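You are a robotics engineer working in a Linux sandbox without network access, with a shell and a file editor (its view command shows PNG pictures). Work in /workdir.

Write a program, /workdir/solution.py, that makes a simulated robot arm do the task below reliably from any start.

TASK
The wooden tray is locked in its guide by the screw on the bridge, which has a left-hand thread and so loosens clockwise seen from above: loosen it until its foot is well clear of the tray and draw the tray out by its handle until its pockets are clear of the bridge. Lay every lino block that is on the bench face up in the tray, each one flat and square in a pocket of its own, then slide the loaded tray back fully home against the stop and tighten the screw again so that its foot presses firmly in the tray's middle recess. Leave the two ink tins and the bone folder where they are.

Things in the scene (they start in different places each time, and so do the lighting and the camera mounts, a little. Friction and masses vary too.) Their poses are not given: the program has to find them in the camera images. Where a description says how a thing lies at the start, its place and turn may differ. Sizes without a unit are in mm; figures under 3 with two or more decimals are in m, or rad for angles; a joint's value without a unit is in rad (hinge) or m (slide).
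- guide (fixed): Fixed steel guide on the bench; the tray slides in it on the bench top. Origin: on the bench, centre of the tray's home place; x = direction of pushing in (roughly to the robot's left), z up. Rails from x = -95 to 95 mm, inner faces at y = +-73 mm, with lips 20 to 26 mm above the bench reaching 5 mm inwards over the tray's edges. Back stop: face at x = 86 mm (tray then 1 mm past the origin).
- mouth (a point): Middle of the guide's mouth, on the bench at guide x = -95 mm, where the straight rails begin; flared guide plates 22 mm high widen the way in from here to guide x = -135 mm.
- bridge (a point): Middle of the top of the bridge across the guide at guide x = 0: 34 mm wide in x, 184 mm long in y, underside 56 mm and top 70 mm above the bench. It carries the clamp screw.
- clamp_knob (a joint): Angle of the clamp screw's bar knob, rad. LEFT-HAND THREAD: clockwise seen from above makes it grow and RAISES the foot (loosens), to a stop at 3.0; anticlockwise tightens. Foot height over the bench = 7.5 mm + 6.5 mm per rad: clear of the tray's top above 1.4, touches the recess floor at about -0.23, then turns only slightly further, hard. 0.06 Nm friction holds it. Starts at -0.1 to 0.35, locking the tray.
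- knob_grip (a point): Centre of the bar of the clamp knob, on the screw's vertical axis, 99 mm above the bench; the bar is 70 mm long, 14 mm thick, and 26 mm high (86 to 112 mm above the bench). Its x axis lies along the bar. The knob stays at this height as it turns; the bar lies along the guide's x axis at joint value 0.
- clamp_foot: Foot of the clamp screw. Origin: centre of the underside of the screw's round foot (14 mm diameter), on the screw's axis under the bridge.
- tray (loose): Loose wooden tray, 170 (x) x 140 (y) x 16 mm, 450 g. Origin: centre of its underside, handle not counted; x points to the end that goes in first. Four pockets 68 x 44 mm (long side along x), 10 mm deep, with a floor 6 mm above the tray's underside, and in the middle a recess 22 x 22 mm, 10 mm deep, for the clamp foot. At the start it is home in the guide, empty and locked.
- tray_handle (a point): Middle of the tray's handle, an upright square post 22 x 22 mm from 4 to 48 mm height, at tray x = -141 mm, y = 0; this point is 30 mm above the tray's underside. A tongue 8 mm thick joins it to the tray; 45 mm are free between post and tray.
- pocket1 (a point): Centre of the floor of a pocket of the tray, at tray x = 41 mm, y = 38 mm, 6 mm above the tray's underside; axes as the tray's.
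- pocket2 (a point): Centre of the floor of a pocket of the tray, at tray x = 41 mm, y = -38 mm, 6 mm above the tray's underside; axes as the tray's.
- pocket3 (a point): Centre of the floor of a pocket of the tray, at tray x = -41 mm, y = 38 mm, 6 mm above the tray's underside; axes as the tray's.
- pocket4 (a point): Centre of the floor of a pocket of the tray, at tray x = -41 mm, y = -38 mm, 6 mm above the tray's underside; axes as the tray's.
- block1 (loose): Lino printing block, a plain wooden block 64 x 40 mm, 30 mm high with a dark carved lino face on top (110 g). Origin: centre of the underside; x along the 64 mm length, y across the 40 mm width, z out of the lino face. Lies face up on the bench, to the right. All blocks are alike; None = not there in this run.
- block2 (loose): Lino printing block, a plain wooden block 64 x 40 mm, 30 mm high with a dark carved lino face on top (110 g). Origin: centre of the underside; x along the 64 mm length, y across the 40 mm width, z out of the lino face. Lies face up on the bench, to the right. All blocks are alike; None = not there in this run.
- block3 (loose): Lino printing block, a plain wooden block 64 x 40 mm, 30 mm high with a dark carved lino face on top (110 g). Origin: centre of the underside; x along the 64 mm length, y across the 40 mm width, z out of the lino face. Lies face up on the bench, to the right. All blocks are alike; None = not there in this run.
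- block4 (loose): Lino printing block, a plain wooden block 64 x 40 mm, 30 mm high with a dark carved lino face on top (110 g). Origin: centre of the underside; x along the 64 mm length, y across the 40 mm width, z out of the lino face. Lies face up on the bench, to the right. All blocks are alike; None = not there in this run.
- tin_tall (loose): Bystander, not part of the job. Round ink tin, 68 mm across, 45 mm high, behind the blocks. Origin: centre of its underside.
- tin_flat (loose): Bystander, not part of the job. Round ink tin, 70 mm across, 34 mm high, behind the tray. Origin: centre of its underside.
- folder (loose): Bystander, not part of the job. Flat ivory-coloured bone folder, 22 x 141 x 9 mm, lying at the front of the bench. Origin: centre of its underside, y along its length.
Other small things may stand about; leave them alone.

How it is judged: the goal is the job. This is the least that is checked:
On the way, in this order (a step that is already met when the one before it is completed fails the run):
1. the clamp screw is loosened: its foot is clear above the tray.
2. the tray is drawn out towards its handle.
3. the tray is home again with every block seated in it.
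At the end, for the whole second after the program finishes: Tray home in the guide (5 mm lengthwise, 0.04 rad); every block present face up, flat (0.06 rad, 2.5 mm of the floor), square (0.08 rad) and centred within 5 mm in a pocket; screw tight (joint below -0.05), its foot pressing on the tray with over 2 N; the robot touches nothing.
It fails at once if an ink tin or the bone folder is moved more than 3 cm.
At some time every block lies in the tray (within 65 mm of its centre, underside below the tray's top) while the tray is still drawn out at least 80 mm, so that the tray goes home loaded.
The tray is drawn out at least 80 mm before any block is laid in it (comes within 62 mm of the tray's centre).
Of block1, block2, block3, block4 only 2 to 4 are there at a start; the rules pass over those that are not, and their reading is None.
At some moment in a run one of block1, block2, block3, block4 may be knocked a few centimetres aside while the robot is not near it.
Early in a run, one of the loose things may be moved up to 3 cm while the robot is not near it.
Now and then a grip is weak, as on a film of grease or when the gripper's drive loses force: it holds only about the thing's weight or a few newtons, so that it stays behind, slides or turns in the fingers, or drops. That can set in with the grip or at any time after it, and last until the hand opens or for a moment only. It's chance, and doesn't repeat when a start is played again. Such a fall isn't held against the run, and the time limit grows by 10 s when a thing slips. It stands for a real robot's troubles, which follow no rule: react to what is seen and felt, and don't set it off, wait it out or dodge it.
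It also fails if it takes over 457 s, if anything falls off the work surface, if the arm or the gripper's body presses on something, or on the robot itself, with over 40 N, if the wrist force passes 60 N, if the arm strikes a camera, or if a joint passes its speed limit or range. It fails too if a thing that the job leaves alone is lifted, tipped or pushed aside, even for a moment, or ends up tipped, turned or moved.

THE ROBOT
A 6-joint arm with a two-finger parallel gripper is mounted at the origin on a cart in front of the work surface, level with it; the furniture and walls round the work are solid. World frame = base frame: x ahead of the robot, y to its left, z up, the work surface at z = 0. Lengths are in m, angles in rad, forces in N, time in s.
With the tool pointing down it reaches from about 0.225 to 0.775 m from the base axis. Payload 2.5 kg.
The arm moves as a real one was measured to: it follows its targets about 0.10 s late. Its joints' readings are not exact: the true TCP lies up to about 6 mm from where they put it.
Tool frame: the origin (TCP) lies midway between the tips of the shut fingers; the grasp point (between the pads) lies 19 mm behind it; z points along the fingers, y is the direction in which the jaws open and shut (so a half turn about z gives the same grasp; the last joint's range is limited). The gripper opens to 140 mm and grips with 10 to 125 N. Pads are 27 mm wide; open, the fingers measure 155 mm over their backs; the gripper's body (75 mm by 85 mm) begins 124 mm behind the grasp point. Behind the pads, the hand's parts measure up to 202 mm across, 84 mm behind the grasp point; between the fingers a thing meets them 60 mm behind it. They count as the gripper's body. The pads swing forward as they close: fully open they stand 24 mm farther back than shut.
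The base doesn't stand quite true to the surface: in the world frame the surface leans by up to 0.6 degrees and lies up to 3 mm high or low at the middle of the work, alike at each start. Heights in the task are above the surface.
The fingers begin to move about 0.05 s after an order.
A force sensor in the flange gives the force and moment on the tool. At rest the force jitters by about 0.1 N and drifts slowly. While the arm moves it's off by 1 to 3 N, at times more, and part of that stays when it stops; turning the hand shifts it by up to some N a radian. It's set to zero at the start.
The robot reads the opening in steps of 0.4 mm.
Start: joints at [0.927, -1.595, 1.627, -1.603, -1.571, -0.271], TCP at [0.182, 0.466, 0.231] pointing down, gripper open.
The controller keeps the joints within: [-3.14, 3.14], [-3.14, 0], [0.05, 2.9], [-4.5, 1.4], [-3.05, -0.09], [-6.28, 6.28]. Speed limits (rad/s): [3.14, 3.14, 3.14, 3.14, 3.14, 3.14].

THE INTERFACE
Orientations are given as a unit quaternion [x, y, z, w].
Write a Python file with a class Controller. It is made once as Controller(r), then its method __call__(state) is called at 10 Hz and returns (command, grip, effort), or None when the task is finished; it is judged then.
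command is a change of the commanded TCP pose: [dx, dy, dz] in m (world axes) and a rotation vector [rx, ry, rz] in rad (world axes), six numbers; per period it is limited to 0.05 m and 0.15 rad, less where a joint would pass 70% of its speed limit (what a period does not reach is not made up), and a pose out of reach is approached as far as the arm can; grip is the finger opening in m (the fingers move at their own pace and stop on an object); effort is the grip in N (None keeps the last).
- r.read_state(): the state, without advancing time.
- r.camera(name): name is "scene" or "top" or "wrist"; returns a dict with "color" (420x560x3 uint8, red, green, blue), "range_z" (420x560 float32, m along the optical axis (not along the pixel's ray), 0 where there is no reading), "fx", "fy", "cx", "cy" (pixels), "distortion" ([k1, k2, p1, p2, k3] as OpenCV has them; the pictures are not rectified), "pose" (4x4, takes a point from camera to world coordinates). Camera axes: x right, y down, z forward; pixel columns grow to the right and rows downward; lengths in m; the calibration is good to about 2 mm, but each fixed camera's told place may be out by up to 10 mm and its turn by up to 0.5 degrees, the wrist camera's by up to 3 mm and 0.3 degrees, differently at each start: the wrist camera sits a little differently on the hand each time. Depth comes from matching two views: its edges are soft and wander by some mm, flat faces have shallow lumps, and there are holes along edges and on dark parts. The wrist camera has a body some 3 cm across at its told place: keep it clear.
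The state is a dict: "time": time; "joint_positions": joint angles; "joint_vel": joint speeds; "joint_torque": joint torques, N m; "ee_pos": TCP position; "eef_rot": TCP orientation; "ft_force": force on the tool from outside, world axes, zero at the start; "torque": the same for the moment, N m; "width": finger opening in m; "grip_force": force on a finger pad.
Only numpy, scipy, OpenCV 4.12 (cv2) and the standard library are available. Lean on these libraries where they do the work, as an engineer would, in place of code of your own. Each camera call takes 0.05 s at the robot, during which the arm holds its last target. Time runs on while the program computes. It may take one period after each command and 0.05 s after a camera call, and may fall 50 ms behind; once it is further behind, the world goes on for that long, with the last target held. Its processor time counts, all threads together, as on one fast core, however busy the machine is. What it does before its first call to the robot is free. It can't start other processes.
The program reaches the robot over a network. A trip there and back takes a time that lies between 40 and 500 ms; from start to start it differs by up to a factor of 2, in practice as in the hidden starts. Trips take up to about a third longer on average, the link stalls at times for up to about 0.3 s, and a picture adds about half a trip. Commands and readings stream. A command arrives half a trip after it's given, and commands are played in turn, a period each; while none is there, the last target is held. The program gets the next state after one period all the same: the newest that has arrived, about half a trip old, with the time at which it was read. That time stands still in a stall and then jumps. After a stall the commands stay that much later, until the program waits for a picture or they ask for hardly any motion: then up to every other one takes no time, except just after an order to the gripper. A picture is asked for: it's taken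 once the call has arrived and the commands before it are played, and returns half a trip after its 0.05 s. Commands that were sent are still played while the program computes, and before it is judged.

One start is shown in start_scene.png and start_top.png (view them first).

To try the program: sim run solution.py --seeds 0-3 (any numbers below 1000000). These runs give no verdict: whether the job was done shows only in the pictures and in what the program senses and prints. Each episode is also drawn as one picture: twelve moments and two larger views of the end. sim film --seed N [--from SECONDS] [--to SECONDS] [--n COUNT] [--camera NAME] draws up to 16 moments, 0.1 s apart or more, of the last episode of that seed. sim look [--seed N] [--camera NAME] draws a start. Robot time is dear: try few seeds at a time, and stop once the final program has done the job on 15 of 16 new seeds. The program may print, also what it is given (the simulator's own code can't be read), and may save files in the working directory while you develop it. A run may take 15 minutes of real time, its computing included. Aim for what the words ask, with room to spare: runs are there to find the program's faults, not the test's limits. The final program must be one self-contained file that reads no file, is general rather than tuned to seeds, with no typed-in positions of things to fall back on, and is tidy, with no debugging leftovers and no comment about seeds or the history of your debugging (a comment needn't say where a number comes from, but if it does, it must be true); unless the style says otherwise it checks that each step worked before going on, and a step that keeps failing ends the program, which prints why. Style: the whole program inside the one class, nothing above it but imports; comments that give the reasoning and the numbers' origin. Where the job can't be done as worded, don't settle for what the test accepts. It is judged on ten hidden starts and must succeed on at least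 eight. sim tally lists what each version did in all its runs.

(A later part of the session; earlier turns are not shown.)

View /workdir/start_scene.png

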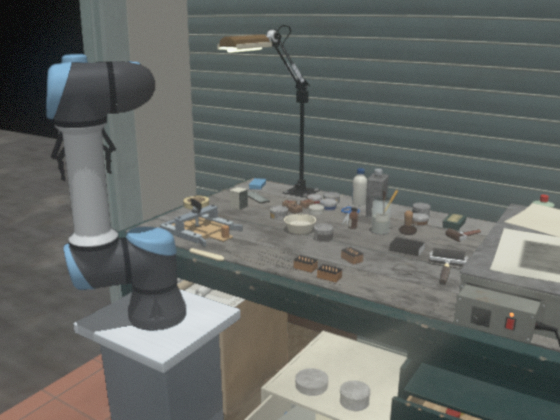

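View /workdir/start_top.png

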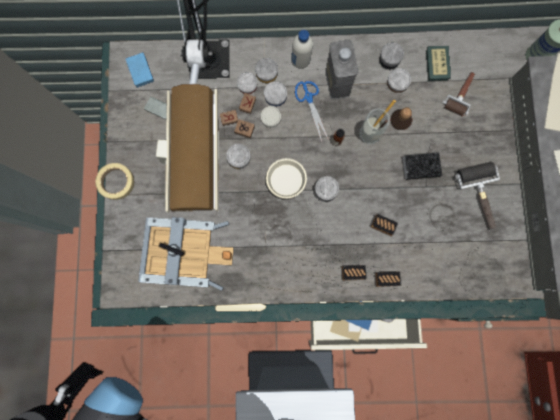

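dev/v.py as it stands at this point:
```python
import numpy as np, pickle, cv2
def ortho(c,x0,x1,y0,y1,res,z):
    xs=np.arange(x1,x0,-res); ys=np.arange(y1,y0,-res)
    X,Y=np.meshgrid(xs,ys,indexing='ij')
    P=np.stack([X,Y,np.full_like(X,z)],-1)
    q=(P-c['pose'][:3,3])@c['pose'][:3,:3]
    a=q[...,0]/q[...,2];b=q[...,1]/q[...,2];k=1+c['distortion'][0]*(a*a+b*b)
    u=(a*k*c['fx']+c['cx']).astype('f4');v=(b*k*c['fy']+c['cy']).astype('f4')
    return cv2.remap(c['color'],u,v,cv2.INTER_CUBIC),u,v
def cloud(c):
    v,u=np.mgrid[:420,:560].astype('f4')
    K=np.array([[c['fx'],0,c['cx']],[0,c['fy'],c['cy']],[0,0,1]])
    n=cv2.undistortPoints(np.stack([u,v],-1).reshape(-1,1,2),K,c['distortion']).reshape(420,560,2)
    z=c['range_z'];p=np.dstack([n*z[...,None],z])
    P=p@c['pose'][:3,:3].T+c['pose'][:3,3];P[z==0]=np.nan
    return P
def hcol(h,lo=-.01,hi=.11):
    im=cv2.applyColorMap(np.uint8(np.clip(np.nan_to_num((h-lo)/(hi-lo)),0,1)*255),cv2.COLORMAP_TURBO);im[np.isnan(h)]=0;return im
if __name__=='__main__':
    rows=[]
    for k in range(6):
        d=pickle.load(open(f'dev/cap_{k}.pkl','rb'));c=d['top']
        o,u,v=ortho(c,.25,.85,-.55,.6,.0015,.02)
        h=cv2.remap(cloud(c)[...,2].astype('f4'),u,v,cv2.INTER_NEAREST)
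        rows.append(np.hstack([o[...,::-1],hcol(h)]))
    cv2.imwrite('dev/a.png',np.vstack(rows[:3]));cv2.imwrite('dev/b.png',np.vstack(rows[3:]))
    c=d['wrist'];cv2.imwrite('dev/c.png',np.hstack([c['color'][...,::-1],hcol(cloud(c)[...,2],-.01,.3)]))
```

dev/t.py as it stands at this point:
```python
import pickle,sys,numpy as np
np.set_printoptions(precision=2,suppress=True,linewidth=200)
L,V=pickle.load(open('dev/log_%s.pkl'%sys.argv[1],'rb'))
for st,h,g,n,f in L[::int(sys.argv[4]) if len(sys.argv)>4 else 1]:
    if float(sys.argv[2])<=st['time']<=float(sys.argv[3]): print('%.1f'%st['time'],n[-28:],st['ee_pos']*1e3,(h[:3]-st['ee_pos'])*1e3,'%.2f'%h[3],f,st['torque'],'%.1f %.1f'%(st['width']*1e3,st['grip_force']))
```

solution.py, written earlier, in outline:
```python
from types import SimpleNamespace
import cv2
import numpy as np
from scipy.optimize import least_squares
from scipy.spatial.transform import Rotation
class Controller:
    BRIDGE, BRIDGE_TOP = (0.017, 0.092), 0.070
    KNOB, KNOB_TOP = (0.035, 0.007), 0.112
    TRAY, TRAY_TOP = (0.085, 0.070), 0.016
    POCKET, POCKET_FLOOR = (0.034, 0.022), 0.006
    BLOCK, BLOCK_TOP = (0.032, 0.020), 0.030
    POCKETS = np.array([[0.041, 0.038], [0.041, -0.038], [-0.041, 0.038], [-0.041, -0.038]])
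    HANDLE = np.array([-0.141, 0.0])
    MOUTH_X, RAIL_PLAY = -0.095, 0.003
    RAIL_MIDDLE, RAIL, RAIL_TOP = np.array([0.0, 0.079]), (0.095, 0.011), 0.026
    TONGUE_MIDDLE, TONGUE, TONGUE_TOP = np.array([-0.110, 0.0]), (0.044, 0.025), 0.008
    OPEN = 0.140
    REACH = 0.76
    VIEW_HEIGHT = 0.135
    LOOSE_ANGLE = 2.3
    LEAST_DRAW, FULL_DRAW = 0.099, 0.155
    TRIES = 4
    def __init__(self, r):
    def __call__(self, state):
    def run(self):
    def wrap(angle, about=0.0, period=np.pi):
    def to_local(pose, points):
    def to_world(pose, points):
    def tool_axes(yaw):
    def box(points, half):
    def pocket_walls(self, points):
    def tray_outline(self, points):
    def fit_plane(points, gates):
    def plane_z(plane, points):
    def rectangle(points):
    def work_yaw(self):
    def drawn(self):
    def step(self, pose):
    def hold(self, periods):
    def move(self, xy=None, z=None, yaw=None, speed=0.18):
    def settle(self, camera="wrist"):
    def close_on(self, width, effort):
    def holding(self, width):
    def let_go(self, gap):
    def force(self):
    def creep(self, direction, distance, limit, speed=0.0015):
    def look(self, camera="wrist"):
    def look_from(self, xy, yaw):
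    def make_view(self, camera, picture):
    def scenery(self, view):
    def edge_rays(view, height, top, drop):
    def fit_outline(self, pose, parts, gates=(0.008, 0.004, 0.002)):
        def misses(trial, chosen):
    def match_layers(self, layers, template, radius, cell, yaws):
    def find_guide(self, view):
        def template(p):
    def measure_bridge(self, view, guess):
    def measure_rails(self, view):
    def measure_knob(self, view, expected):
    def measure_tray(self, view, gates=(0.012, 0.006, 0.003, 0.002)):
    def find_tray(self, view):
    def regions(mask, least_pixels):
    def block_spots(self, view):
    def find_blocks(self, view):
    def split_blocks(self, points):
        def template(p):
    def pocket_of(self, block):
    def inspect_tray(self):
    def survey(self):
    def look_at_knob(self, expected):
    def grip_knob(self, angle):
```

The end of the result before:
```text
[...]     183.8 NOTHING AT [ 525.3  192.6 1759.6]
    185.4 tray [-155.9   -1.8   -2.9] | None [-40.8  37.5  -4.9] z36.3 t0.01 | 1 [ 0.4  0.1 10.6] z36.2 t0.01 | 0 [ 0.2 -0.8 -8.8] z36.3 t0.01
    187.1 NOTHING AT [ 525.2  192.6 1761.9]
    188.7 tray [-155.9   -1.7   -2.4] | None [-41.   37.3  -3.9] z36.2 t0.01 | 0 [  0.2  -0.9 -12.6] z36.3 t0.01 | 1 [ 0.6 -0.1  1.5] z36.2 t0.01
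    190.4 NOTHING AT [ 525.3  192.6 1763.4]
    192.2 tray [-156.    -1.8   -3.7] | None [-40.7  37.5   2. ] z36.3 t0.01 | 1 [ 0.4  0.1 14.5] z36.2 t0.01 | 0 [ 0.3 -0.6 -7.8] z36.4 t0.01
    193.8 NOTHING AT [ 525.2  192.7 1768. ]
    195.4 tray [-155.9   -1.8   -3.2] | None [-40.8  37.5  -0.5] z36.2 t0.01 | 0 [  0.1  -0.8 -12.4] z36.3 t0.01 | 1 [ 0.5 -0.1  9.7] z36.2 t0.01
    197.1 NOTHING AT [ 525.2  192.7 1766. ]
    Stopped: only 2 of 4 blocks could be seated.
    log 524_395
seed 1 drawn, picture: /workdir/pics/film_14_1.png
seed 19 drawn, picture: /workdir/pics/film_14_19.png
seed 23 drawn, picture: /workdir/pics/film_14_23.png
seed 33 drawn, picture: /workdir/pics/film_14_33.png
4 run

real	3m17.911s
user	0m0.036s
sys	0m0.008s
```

```bash
cd /workdir; sim tally; cat > dev/r.py <<'E'
import sys,pickle,glob,cv2,numpy as np
sys.path.insert(0,'/workdir')
from solution import Controller
from v import hcol
np.set_printoptions(precision=2,suppress=True,linewidth=200)
C=Controller(None)
def views(tag):
    for f in sorted(glob.glob(f'/workdir/dev/view_{tag}_*.pkl')):
        for c,p,h,cs,t,g,tr in pickle.load(open(f,'rb')):
            C.hand=h;C.camera_shift=cs;C.guide=g;C.rails=g;C.tray=tr;v=C.make_view(c,p);v.t=t;v.c=c;v.p=p;yield v
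E
cat > dev/q.py <<'E'
from r import *
rows=[]
for tag,t in(('511_306',37),('512_302',55),('524_395',155)):
    for v in views(tag):
        if v.t>t: break
    rows.append(np.hstack([v.p['color'][...,::-1],hcol(v.height,-.003,.04),np.uint8(np.dstack([v.wood*255]*3))]))
    if t==37:
        C.rails=C.measure_rails(v);L=C.to_local(C.rails,v.points);m=(v.height>.004)&(v.height<.012)&(L[...,0]<-.165)&C.scenery(v)
        for x in np.arange(-.33,-.16,.01):
            k=m&(abs(L[...,0]-x)<.005)
            if k.any():print(x,L[k].min(0)*1e3,L[k].max(0)*1e3,v.height[k].max())
cv2.imwrite('dev/a.png',np.vstack(rows))
E
python3 dev/q.py; python3 dev/t.py 512_302 18 54 5;python3 dev/t.py 512_302 178 220 5
```

View /workdir/dev/a.png

```text
version 1, dev/cap.py: 6 runs, on seeds 0-5; peak wrist force 0 N, highest fall 0 mm, largest shift of a thing to be left alone 0 mm
version 2, dev/ex.py: 2 runs, on seeds 19,23; peak wrist force 3 N, highest fall 0 mm, largest shift of a thing to be left alone 0 mm
version 3, dev/dbg.py: 1 runs, on seeds 2; peak wrist force 2 N, highest fall 0 mm, largest shift of a thing to be left alone 0 mm
version 4, dev/dbg.py: 1 runs, on seeds 2; peak wrist force 20 N, highest fall 0 mm, largest shift of a thing to be left alone 0 mm
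version 5, dev/dbg.py: 4 runs, on seeds 1,19,23,33; peak wrist force 20 N, highest fall 0 mm, largest shift of a thing to be left alone 0 mm
The program as it stands hasn't run.
-0.33 [-325.34   39.65] [-325.34   39.65] 0.0046099825
-0.32 [-324.71   14.02] [-320.52   67.75] 0.004242293
-0.31 [-314.68  -25.53] [-305.08   53.92] 0.011340658
-0.3 [-304.83 -211.17] [-295.07   57.25] 0.01175276
-0.29 [-294.9 -208.8] [-285.01   66.88] 0.011754705
-0.27999999999999997 [-284.94 -205.68] [-275.02   57.96] 0.01187922
-0.26999999999999996 [-274.99 -204.41] [-265.26   57.73] 0.011992922
-0.25999999999999995 [-264.86 -205.75] [-255.04   57.94] 0.011990477
-0.24999999999999994 [-254.95 -212.08] [-245.     57.58] 0.01189972
-0.23999999999999994 [-245.   -221.71] [-235.02   57.11] 0.011998267
-0.22999999999999993 [-235.     38.66] [-225.37   57.46] 0.011942627
-0.21999999999999992 [-224.92   39.14] [-215.1    60.24] 0.011331202
-0.2099999999999999 [-214.71   39.25] [-205.01   58.25] 0.011615518
-0.1999999999999999 [-205.     39.46] [-195.12   58.21] 0.011716541
-0.1899999999999999 [-194.76   40.57] [-185.02   57.09] 0.01188235
-0.17999999999999988 [-184.92   40.85] [-175.38   57.48] 0.011790896
-0.16999999999999987 [-174.96   43.49] [-172.92   56.86] 0.009271364
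18.3 survey/survey/creep/creep [461.62 311.13  69.15] [ 0.  0. -1.] 1.42 [-0.71 -1.21 -0.15] [ 0.01 -0.02 -0.01] 0.0 0.0
18.7 survey/survey/creep/creep [461.62 311.14  68.5 ] [ 0.01 -0.01 -1.1 ] 1.42 [-0.44 -1.08 -0.12] [ 0. -0. -0.] 0.0 0.0
19.3 survey/survey/creep/creep [461.62 311.14  67.56] [ 0.   -0.   -0.91] 1.42 [-0.69 -0.84  0.04] [0. 0. 0.] 0.0 0.0
19.8 survey/survey/creep/creep [461.62 311.13  66.9 ] [ 0.  0. -1.] 1.42 [-0.68 -1.05  0.22] [ 0.    0.   -0.01] 0.0 0.0
20.2 survey/survey/creep/creep [461.62 311.15  66.27] [ 0.01 -0.01 -1.12] 1.42 [-0.58 -0.85  0.05] [ 0.  0. -0.] 0.0 0.0
20.8 /look_at_knob/look_from/move [461.68 311.15  65.69] [-0.05 -0.01  4.7 ] 1.42 [-4.66 -3.06 10.06] [-0.67  1.42  0.01] 0.0 4.9
21.3 /look_at_knob/look_from/move [461.52 311.1   66.87] [ 0.1   0.03 68.13] 1.42 [-0.41 -1.32 -0.86] [ 0.01  0.01 -0.01] 0.0 0.0
21.8 /look_at_knob/look_from/move [461.94 311.26 129.23] [50.99 -8.58  5.77] 1.31 [-0.31 -1.29 -0.19] [ 0.03 -0.01 -0.  ] 0.0 0.0
22.3 b/look_from/look/settle/hold [500.7  304.76 135.07] [12.24 -2.08 -0.07] 1.31 [-0.32  0.07 -0.43] [ 0.02 -0.1  -0.01] 97.5 0.0
23.5 loosen/grip_knob/hold [512.92 302.69 135.  ] [ 0.01 -0.01 -0.  ] 1.36 [-0.91 -1.12 -0.31] [ 0.02  0.01 -0.01] 139.9 0.0
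24.0 loosen/grip_knob/move [512.93 302.69 135.01] [  0.    -0.   -16.33] 1.36 [-0.63 -0.91 -0.34] [ 0.01  0.   -0.01] 35.9 0.0
24.5 loosen/grip_knob/move [513.   302.71 125.85] [ -0.07  -0.02 -36.94] 1.36 [-0.11 -1.    0.4 ] [0.01 0.   0.01] 35.9 0.0
24.9 loosen/grip_knob/settle/hold [512.91 302.68  99.06] [  0.02   0.   -11.31] 1.36 [-0.52 -1.11  0.06] [ 0.02  0.01 -0.  ] 35.9 0.0
26.2 _knob/close_on/close_on/hold [512.92 302.68  87.73] [0.01 0.01 0.02] 1.36 [-0.24 -0.68  0.23] [0.01 0.   0.01] 35.9 0.0
26.7 _knob/close_on/close_on/hold [512.92 302.68  87.74] [0.01 0.   0.01] 1.36 [-0.39 -0.78  0.28] [ 0.01 -0.   -0.01] 26.8 0.0
27.1 lose_on/close_on/settle/hold [512.93 302.69  87.75] [ 0.01 -0.   -0.  ] 1.36 [-0.55 -0.92  0.16] [ 0.02  0.01 -0.  ] 15.1 0.0
28.4 loosen/turn_knob [512.74 302.76  87.89] [ 0.19 -0.07 -0.14] 1.24 [-3.21 -1.22  3.46] [-0.1   0.97 -0.01] 12.5 31.1
28.9 loosen/turn_knob [512.74 302.75  87.88] [ 0.2  -0.07 -0.13] 1.05 [-3.5  -1.    3.61] [-0.11  0.97  0.06] 12.5 31.1
29.4 loosen/turn_knob [512.74 302.74  87.88] [ 0.2  -0.05 -0.13] 0.85 [-3.24 -1.5   3.37] [-0.13  1.    0.06] 12.5 31.1
29.9 loosen/turn_knob [512.73 302.74  87.88] [ 0.2  -0.05 -0.13] 0.65 [-2.99 -1.81  3.3 ] [-0.16  0.99  0.07] 12.5 31.1
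30.3 loosen/turn_knob [512.75 302.75  87.89] [ 0.19 -0.07 -0.14] 0.45 [-3.3  -1.45  3.02] [-0.13  0.99  0.08] 12.5 31.1
30.9 loosen/turn_knob [512.73 302.73  87.87] [ 0.2  -0.05 -0.12] 0.25 [-3.51 -1.79  3.47] [-0.14  1.01  0.07] 12.5 31.1
31.4 loosen/turn_knob [512.73 302.73  87.88] [ 0.21 -0.05 -0.13] 0.06 [-3.33 -1.59  3.27] [-0.15  1.02  0.08] 12.5 31.1
32.0 loosen/turn_knob [512.73 302.73  87.9 ] [ 0.2  -0.05 -0.15] -0.14 [-3.17 -1.26  3.81] [-0.16  1.05  0.06] 12.5 31.2
32.5 loosen/turn_knob [512.73 302.73  87.88] [ 0.21 -0.05 -0.13] -0.34 [-3.5  -2.14  4.16] [-0.15  1.06  0.08] 12.5 31.2
32.9 loosen/turn_knob [512.73 302.72  87.88] [ 0.2  -0.04 -0.13] -0.54 [-3.71 -1.66  3.9 ] [-0.17  1.09  0.08] 12.5 31.1
33.4 loosen/turn_knob [512.72 302.73  87.88] [ 0.22 -0.05 -0.13] -0.73 [-2.94 -1.73  3.68] [-0.16  1.11  0.07] 12.5 31.2
33.9 loosen/turn_knob/settle/hold [512.71 302.73  87.87] [ 0.22 -0.04 -0.12] -0.89 [-3.04 -1.8   3.92] [-0.15  1.1   0.07] 12.5 31.2
35.2 loosen/let_go/hold [512.71 302.74  87.87] [ 0.23 -0.05 -0.12] -0.89 [-3.14 -1.81  3.93] [-0.14  1.13  0.06] 12.5 31.2
35.6 loosen/let_go/move [512.7  302.72  87.87] [ 0.23 -0.04  3.05] -0.89 [-3.27 -1.98  3.83] [-0.15  1.14  0.05] 12.5 31.2
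36.2 loosen/let_go/move [512.87 302.68  87.81] [ 0.06  0.01 47.19] -0.89 [-0.37 -1.03 -0.4 ] [0.02 0.01 0.  ] 34.4 0.0
36.7 n/look_from/look/settle/hold [513.09 302.74 128.91] [-0.16 -0.06  6.09] -0.89 [-0.39 -0.92  0.81] [ 0.01 -0.   -0.02] 34.4 0.0
37.9 draw_out/look_from/move [512.93 302.69 135.01] [ -9.44 -57.32  -0.01] -1.16 [-0.43 -1.   -0.64] [0.02 0.   0.01] 139.9 0.0
38.3 draw_out/look_from/move [507.2  267.53 135.  ] [ -19.84 -120.12    0.  ] -1.63 [-0.64 -0.17 -0.07] [ 0.1  -0.01 -0.01] 139.9 0.0
38.9 t/look_from/look/settle/hold [490.64 166.37 135.05] [ -6.96 -41.29  -0.05] -1.73 [-0.89 -0.73 -0.94] [-0.04  0.01 -0.01] 139.9 0.0
40.0 t/slide_tray/slide_tray/move [483.68 125.07 135.01] [ 1.05 14.   -0.01] -1.73 [-0.28 -0.77  0.02] [ 0.01  0.01 -0.02] 139.9 0.0
40.5 t/slide_tray/slide_tray/move [483.87 127.5  135.  ] [ 2.85 38.07 -5.92] -1.74 [-0.01 -0.69 -0.49] [ 0.07 -0.01 -0.01] 117.6 0.0
41.0 t/slide_tray/slide_tray/move [486.66 164.82 134.71] [  0.05   0.75 -59.51] -1.74 [ 0.03 -0.9  -0.  ] [ 0.1  -0.01 -0.01] 42.0 0.0
41.5 t/slide_tray/slide_tray/move [486.84 165.61  94.41] [ -0.12  -0.03 -73.08] -1.74 [-0.45 -1.23  0.18] [0.02 0.   0.  ] 42.0 0.0
42.0 _tray/slide_tray/settle/hold [486.7  165.57  33.03] [  0.02  -0.   -17.62] -1.74 [-0.38 -1.56 -0.31] [ 0.03 -0.01 -0.  ] 42.0 0.0
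43.2 _tray/close_on/close_on/hold [486.71 165.57  15.41] [ 0.01  0.   -0.01] -1.74 [-0.58 -1.03  0.22] [ 0.02  0.01 -0.01] 42.0 0.0
43.7 _tray/close_on/close_on/hold [486.7  165.58  15.41] [ 0.01 -0.01 -0.  ] -1.74 [-0.64 -0.94  0.27] [ 0.03 -0.01 -0.01] 35.9 0.0
44.2 lose_on/close_on/settle/hold [486.8  165.56  15.51] [-0.09  0.01 -0.1 ] -1.74 [-0.49 -1.13  1.62] [-0.04  0.05  0.04] 21.5 13.1
45.4 aw_out/slide_tray/slide_tray [486.83 165.56  15.56] [ 0.03 -0.87 -0.15] -1.74 [-0.83 -1.15  2.81] [-0.05  0.15  0.05] 21.2 25.0
45.9 aw_out/slide_tray/slide_tray [486.9  165.4   15.56] [ 0.12 -5.87 -0.15] -1.73 [-0.83  1.02  2.66] [0.59 0.16 0.04] 21.2 25.0
46.4 aw_out/slide_tray/slide_tray [486.99 160.99  15.56] [  1.06 -10.97  -0.15] -1.71 [-0.24  1.43  1.52] [ 0.54 -0.   -0.  ] 21.2 25.0
46.9 aw_out/slide_tray/slide_tray [487.89 153.06  15.55] [  0.89 -15.89  -0.14] -1.70 [-0.61  0.93  0.9 ] [ 0.53 -0.05 -0.02] 21.2 25.0
47.4 aw_out/slide_tray/slide_tray [489.12 140.52  15.55] [ -1.87 -18.26  -0.14] -1.69 [-0.9   1.55  2.1 ] [0.64 0.11 0.04] 21.2 25.0
47.8 aw_out/slide_tray/slide_tray [487.93 129.15  15.51] [ -2.05 -22.9   -0.1 ] -1.69 [-1.61  1.92  2.23] [0.73 0.25 0.12] 21.2 25.0
48.4 aw_out/slide_tray/slide_tray [486.25 111.61  15.49] [ -1.38 -21.14  -0.08] -1.68 [-1.66  1.93  1.7 ] [0.79 0.41 0.2 ] 21.2 25.0
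48.9 aw_out/slide_tray/slide_tray [485.06  95.91  15.44] [ -0.65 -19.66  -0.03] -1.67 [-2.01  1.9   1.94] [0.83 0.48 0.24] 21.2 25.0
49.4 aw_out/slide_tray/slide_tray [484.37  80.58  15.42] [  0.12 -15.82  -0.01] -1.66 [-2.29  2.07  1.99] [0.82 0.5  0.32] 21.2 25.0
49.9 aw_out/slide_tray/slide_tray [484.28  67.83  15.39] [  0.59 -10.8    0.02] -1.65 [-1.91  2.11  1.98] [0.81 0.52 0.33] 21.2 25.0
50.4 aw_out/slide_tray/slide_tray [484.61  58.82  15.37] [ 0.12 -5.06  0.04] -1.65 [-2.05  1.17  1.63] [0.81 0.52 0.35] 21.2 25.0
50.9 _tray/slide_tray/settle/hold [484.6   54.55  15.37] [ 0.12 -0.89  0.04] -1.65 [-2.22  1.47  1.16] [0.81 0.51 0.37] 21.2 25.0
52.1 out/release_tray/let_go/hold [484.56  54.02  15.37] [ 0.17 -0.35  0.04] -1.65 [-2.02  1.98  1.13] [0.82 0.5  0.37] 21.2 25.0
52.6 out/release_tray/let_go/move [484.71  53.67  15.41] [ 0.01 -0.   29.9 ] -1.65 [-0.17 -0.48 -0.23] [ 0.03  0.   -0.01] 41.2 0.0
53.1 out/release_tray/let_go/move [484.57  53.68  25.6 ] [ 0.15 -0.02 91.88] -1.65 [-0.47 -1.01 -1.11] [ 0.01  0.01 -0.  ] 41.2 0.0
53.5 draw_out/look_from/move [484.86  53.64  85.85] [-0.4  17.88 49.15] -1.67 [-1.07  0.15  0.27] [ 0.01  0.01 -0.01] 41.2 0.0
178.4 _tray/close_on/close_on/hold [485.23  52.73  15.15] [ 0.01 -0.01  0.01] -1.65 [-0.12 -1.04  0.27] [ 0.04  0.01 -0.03] 42.0 0.0
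178.9 _tray/close_on/close_on/hold [485.21  52.71  15.14] [0.03 0.   0.02] -1.65 [ 0.1  -1.24  0.31] [ 0.03 -0.   -0.01] 36.3 0.0
179.3 lose_on/close_on/settle/hold [485.22  52.72  15.14] [ 0.01 -0.    0.01] -1.65 [ 0.06 -1.18  0.1 ] [ 0.03 -0.01 -0.03] 24.2 0.0
180.7 h_home/slide_tray/slide_tray [485.22  52.71  15.24] [-0.09  0.89 -0.09] -1.65 [-1.27 -1.41  2.88] [-0.    0.48  0.27] 21.2 24.6
181.2 h_home/slide_tray/slide_tray [485.18  52.85  15.26] [-0.32  5.99 -0.11] -1.66 [-1.25 -3.03  2.5 ] [-0.52  0.45  0.26] 21.2 24.6
181.7 h_home/slide_tray/slide_tray [485.07  56.04  15.26] [-0.66 12.3  -0.1 ] -1.67 [-2.33 -4.75  2.85] [-0.94  0.75  0.23] 21.2 24.6
182.2 h_home/slide_tray/slide_tray [484.46  64.79  15.28] [ 0.05 16.4  -0.12] -1.67 [-2.54 -4.99  2.66] [-0.96  0.75  0.21] 21.2 24.6
182.6 h_home/slide_tray/slide_tray [484.39  75.63  15.28] [ 0.79 20.58 -0.13] -1.68 [-2.76 -4.37  3.41] [-0.97  0.8   0.18] 21.2 24.6
183.2 h_home/slide_tray/slide_tray [484.97  91.75  15.32] [ 1.36 20.29 -0.17] -1.69 [-2.37 -4.86  4.33] [-0.98  0.8   0.15] 21.2 24.6
183.7 h_home/slide_tray/slide_tray [486.04 107.22  15.35] [ 1.69 20.03 -0.2 ] -1.69 [-2.05 -5.12  5.19] [-1.01  0.78  0.13] 21.2 24.6
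184.2 h_home/slide_tray/slide_tray [487.47 123.    15.38] [ 1.65 17.5  -0.23] -1.70 [-2.48 -4.76  4.79] [-1.03  0.73  0.09] 21.2 24.6
184.7 h_home/slide_tray/slide_tray [488.92 136.62  15.42] [-0.98 14.29 -0.26] -1.72 [-1.63 -4.03  4.72] [-0.87  0.57  0.04] 21.2 24.5
185.2 h_home/slide_tray/slide_tray [488.58 147.18  15.42] [-1.22  9.95 -0.26] -1.73 [-0.68 -5.43  4.36] [-0.96  0.3   0.01] 21.2 24.5
185.7 _tray/slide_tray/settle/hold [487.78 154.88  15.43] [-0.54  3.82 -0.28] -1.73 [-0.67 -4.56  4.52] [-0.96  0.32  0.  ] 21.2 24.5
186.9 push_home/creep/creep [487.49 158.32  15.43] [-0.23  0.53 -0.27] -1.73 [-0.92 -4.88  4.55] [-0.97  0.33  0.02] 21.2 24.5
187.4 push_home/creep/creep [487.5  158.36  15.43] [-0.12  1.23 -0.27] -1.73 [-0.69 -4.65  4.75] [-0.98  0.36 -0.01] 21.2 24.5
187.8 push_home/creep/creep [487.61 159.01  15.43] [-0.1   1.32 -0.28] -1.73 [-1.21 -4.81  4.73] [-0.99  0.37 -0.  ] 21.2 24.5
188.4 push_home/creep/creep [487.74 159.82  15.44] [-0.11  1.24 -0.28] -1.73 [-1.1  -4.72  4.75] [-0.98  0.38 -0.02] 21.2 24.5
188.8 push_home/creep/creep [487.85 160.47  15.45] [-0.1   1.34 -0.29] -1.73 [-1.06 -4.84  4.7 ] [-0.97  0.39 -0.  ] 21.2 24.5
189.4 push_home/creep/creep [487.99 161.24  15.45] [-0.11  1.31 -0.29] -1.73 [-0.9  -5.15  4.69] [-0.98  0.38 -0.01] 21.2 24.5
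189.8 push_home/creep/creep [488.09 161.91  15.45] [-0.09  1.38 -0.29] -1.73 [-1.12 -4.8   4.87] [-0.98  0.39 -0.02] 21.2 24.5
190.4 push_home/creep/creep [488.24 162.76  15.45] [-0.12  1.26 -0.29] -1.73 [-0.92 -4.85  4.99] [-0.98  0.38  0.  ] 21.2 24.5
190.8 push_home/creep/creep [488.35 163.43  15.45] [-0.11  1.34 -0.29] -1.73 [-0.89 -4.79  4.74] [-0.98  0.38  0.  ] 21.2 24.5
191.3 push_home/creep/creep [488.49 164.18  15.47] [-0.13  1.32 -0.31] -1.73 [-1.05 -4.76  4.52] [-0.99  0.39 -0.01] 21.2 24.5
191.8 push_home/creep/creep [488.61 164.94  15.47] [-0.13  1.31 -0.31] -1.73 [-1.1  -4.92  4.7 ] [-0.99  0.39 -0.01] 21.2 24.5
192.4 push_home/creep/creep [488.69 165.46  15.45] [-0.08  1.53 -0.29] -1.73 [-1.83 -7.25  5.85] [-1.78  0.74 -0.01] 21.2 24.6
192.8 home/creep/creep/settle/hold [488.72 165.57  15.45] [-0.01  2.02 -0.3 ] -1.73 [ -3.93 -11.37   7.89] [-3.09  1.38 -0.  ] 21.2 24.9
194.1 push_home/creep/creep [488.73 165.71  15.45] [-0.33  0.05 -0.3 ] -1.73 [ -6.55 -17.02  10.57] [-4.78  2.17 -0.01] 21.2 25.1
194.6 push_home/settle/hold [488.76 165.61  15.45] [-0.36  0.16 -0.29] -1.73 [ -6.13 -15.98  10.28] [-4.53  2.03 -0.01] 21.2 25.0
195.7 ome/release_tray/let_go/hold [488.66 165.36  15.45] [-0.26  0.41 -0.29] -1.73 [-1.05 -5.02  4.7 ] [-1.06  0.41 -0.02] 21.2 24.5
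196.3 ome/release_tray/let_go/move [488.38 165.77  15.15] [ 0.02 -0.01 44.42] -1.73 [-0.53 -1.43 -0.61] [ 0.02 -0.   -0.02] 41.2 0.0
196.7 ome/release_tray/let_go/move [488.29 165.76  29.95] [ 0.11  0.01 97.02] -1.73 [-0.12 -0.91 -1.31] [ 0.    0.01 -0.01] 41.2 0.0
197.3 push_home/look_from/move [488.57 165.79 113.47] [ -3.25 -26.65  21.53] -1.73 [-0.6  -1.07 -0.46] [ 0.02  0.01 -0.01] 41.2 0.0
197.8 e/look_from/look/settle/hold [487.52 158.43 134.93] [ -3.84 -33.35   0.07] -1.73 [-0.45 -0.62 -0.6 ] [ 0.08  0.01 -0.01] 80.1 0.0
199.0 /look_at_knob/look_from/move [483.67 125.08 134.99] [ 3.69 22.33  0.01] -1.63 [-0.11 -0.66 -0.09] [ 0.02 -0.01 -0.01] 139.9 0.0
199.5 /look_at_knob/look_from/move [485.91 138.16 135.  ] [ 17.59 107.21   0.  ] -1.16 [ 0.27 -0.85 -0.07] [-0.04  0.   -0.02] 139.9 0.0
200.0 /look_at_knob/look_from/move [500.41 225.56 135.06] [12.52 77.12 -0.06] -0.89 [-0.28 -1.96 -0.49] [0.   0.03 0.01] 139.9 0.0
200.5 b/look_from/look/settle/hold [510.76 289.31 135.  ] [ 2.17 13.37 -0.  ] -0.89 [-0.48 -0.23 -1.02] [ 0.13 -0.01  0.  ] 139.9 0.0
201.6 tighten/grip_knob/hold [512.91 302.69 134.98] [ 0.02 -0.01  0.02] -0.90 [-0.36 -1.67 -0.11] [ 0.01 -0.   -0.  ] 139.9 0.0
202.1 tighten/grip_knob/move [512.92 302.69 134.99] [  0.02  -0.01 -16.31] -0.90 [-0.37 -1.65 -0.3 ] [0.01 0.02 0.01] 35.9 0.0
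202.5 tighten/grip_knob/move [513.   302.72 131.08] [ -0.07  -0.03 -42.17] -0.90 [-0.62 -0.85  0.37] [ 0.02 -0.01 -0.  ] 35.9 0.0
203.1 ighten/grip_knob/settle/hold [512.89 302.68  96.13] [ 0.05  0.01 -8.38] -0.90 [ 0.6  -0.8   0.39] [ 0.03  0.01 -0.  ] 35.9 0.0
204.3 _knob/close_on/close_on/hold [512.91 302.69  87.74] [ 0.02 -0.01  0.01] -0.90 [-0.25 -0.65 -0.  ] [ 0.02  0.01 -0.  ] 35.9 0.0
204.8 _knob/close_on/close_on/hold [512.91 302.69  87.75] [ 0.02 -0.01 -0.  ] -0.90 [-0.5  -0.63  0.07] [0.01 0.   0.  ] 24.2 0.0
205.3 lose_on/close_on/settle/hold [512.83 302.61  87.88] [ 0.1   0.07 -0.13] -0.90 [-2.52 -2.26  3.33] [-0.39  0.76  0.01] 12.5 31.2
206.5 tighten/turn_knob [512.84 302.6   87.89] [ 0.09  0.08 -0.14] -0.78 [-2.32 -2.16  3.17] [-0.39  0.76  0.  ] 12.5 31.1
207.0 tighten/turn_knob [512.85 302.62  87.88] [ 0.08  0.07 -0.13] -0.58 [-2.79 -1.43  2.95] [-0.35  0.69 -0.06] 12.5 31.1
207.5 tighten/turn_knob [512.87 302.65  87.88] [ 0.06  0.03 -0.13] -0.38 [-1.97 -2.04  2.5 ] [-0.25  0.56 -0.07] 12.5 31.1
207.8 tighten/turn_knob [512.91 302.67  87.89] [ 0.03  0.01 -0.13] -0.19 [-2.11 -1.67  2.55] [-0.18  0.5  -0.07] 12.5 31.1
208.5 tighten/turn_knob [512.91 302.72  87.89] [ 0.02 -0.04 -0.14] 0.01 [-1.89 -1.31  1.9 ] [-0.02  0.39 -0.06] 12.5 31.0
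209.0 tighten/turn_knob [512.93 302.78  87.9 ] [ 0.01 -0.1  -0.15] 0.21 [-1.28 -0.39  1.59] [ 0.1   0.32 -0.07] 12.5 31.0
209.5 tighten/turn_knob [512.93 302.82  87.9 ] [ 0.01 -0.14 -0.14] 0.40 [-1.39 -0.33  1.66] [ 0.22  0.3  -0.05] 12.5 31.0
210.0 tighten/turn_knob [512.91 302.86  87.89] [ 0.03 -0.17 -0.13] 0.60 [-1.5  -0.43  1.58] [ 0.35  0.29 -0.05] 12.5 31.0
210.5 tighten/turn_knob [512.9  302.92  87.9 ] [ 0.04 -0.23 -0.15] 0.80 [-1.27  0.3   2.08] [ 0.45  0.33 -0.07] 12.5 31.0
211.1 tighten/turn_knob [512.86 302.95  87.89] [ 0.07 -0.27 -0.14] 1.00 [-1.48 -0.02  1.95] [ 0.55  0.39 -0.05] 12.5 31.0
211.5 tighten/turn_knob [512.84 302.99  87.9 ] [ 0.09 -0.31 -0.15] 1.19 [-2.07  0.39  1.7 ] [ 0.61  0.47 -0.07] 12.5 31.0
212.0 tighten/turn_knob [512.81 303.01  87.89] [ 0.13 -0.33 -0.14] 1.39 [-2.1   0.38  2.23] [ 0.65  0.59 -0.05] 12.5 31.0
212.4 ighten/turn_knob/settle/hold [512.77 303.03  87.9 ] [ 0.16 -0.34 -0.14] 1.51 [-2.31  1.07  2.17] [ 0.68  0.71 -0.06] 12.5 31.1
213.7 tighten/turn_knob [512.71 303.04  87.89] [ 0.22 -0.36 -0.14] 1.52 [-2.92  0.47  2.86] [ 0.67  0.89 -0.04] 12.5 31.1
214.2 tighten/turn_knob [512.7  303.04  87.88] [ 0.24 -0.36 -0.13] 1.55 [-2.75  0.36  2.54] [ 0.68  0.91 -0.05] 12.5 31.1
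214.7 tighten/turn_knob [512.71 303.04  87.89] [ 0.23 -0.36 -0.13] 1.58 [-3.19  0.63  2.48] [ 0.68  0.91 -0.05] 12.5 31.1
215.2 tighten/turn_knob [512.69 303.05  87.88] [ 0.25 -0.37 -0.13] 1.61 [-3.41  0.58  2.93] [ 0.67  0.95 -0.08] 12.5 31.1
215.7 tighten/turn_knob [512.69 303.05  87.9 ] [ 0.24 -0.36 -0.14] 1.64 [-3.09  0.22  3.19] [ 0.67  0.96 -0.05] 12.5 31.1
216.2 tighten/turn_knob [512.68 303.05  87.88] [ 0.26 -0.37 -0.13] 1.67 [-3.31  0.29  2.82] [ 0.65  0.99 -0.07] 12.5 31.1
216.7 tighten/turn_knob [512.68 303.04  87.89] [ 0.25 -0.36 -0.14] 1.70 [-3.62  0.41  2.78] [ 0.69  1.02 -0.14] 12.5 31.1
217.1 tighten/turn_knob [512.68 303.05  87.89] [ 0.25 -0.37 -0.13] 1.73 [-3.2   0.56  3.04] [ 0.7   1.04 -0.26] 12.5 31.1
217.7 tighten/settle/hold [512.67 303.04  87.88] [ 0.27 -0.36 -0.13] 1.75 [-3.2   0.91  2.93] [ 0.74  1.07 -0.43] 12.5 31.2
218.9 tighten/let_go/hold [512.68 303.05  87.9 ] [ 0.25 -0.36 -0.15] 1.75 [-3.13  0.54  2.77] [ 0.74  1.08 -0.54] 12.5 31.3
219.4 tighten/let_go/move [512.67 302.96  87.81] [ 0.27 -0.28  3.11] 1.75 [ 0.14 -0.41 -0.54] [ 0.08 -0.03 -0.02] 16.6 0.0
219.8 tighten/let_go/move [512.92 302.67  87.74] [ 0.01  0.02 47.26] 1.75 [-0.41 -0.85 -0.25] [ 0.01 -0.01 -0.01] 34.4 0.0
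```

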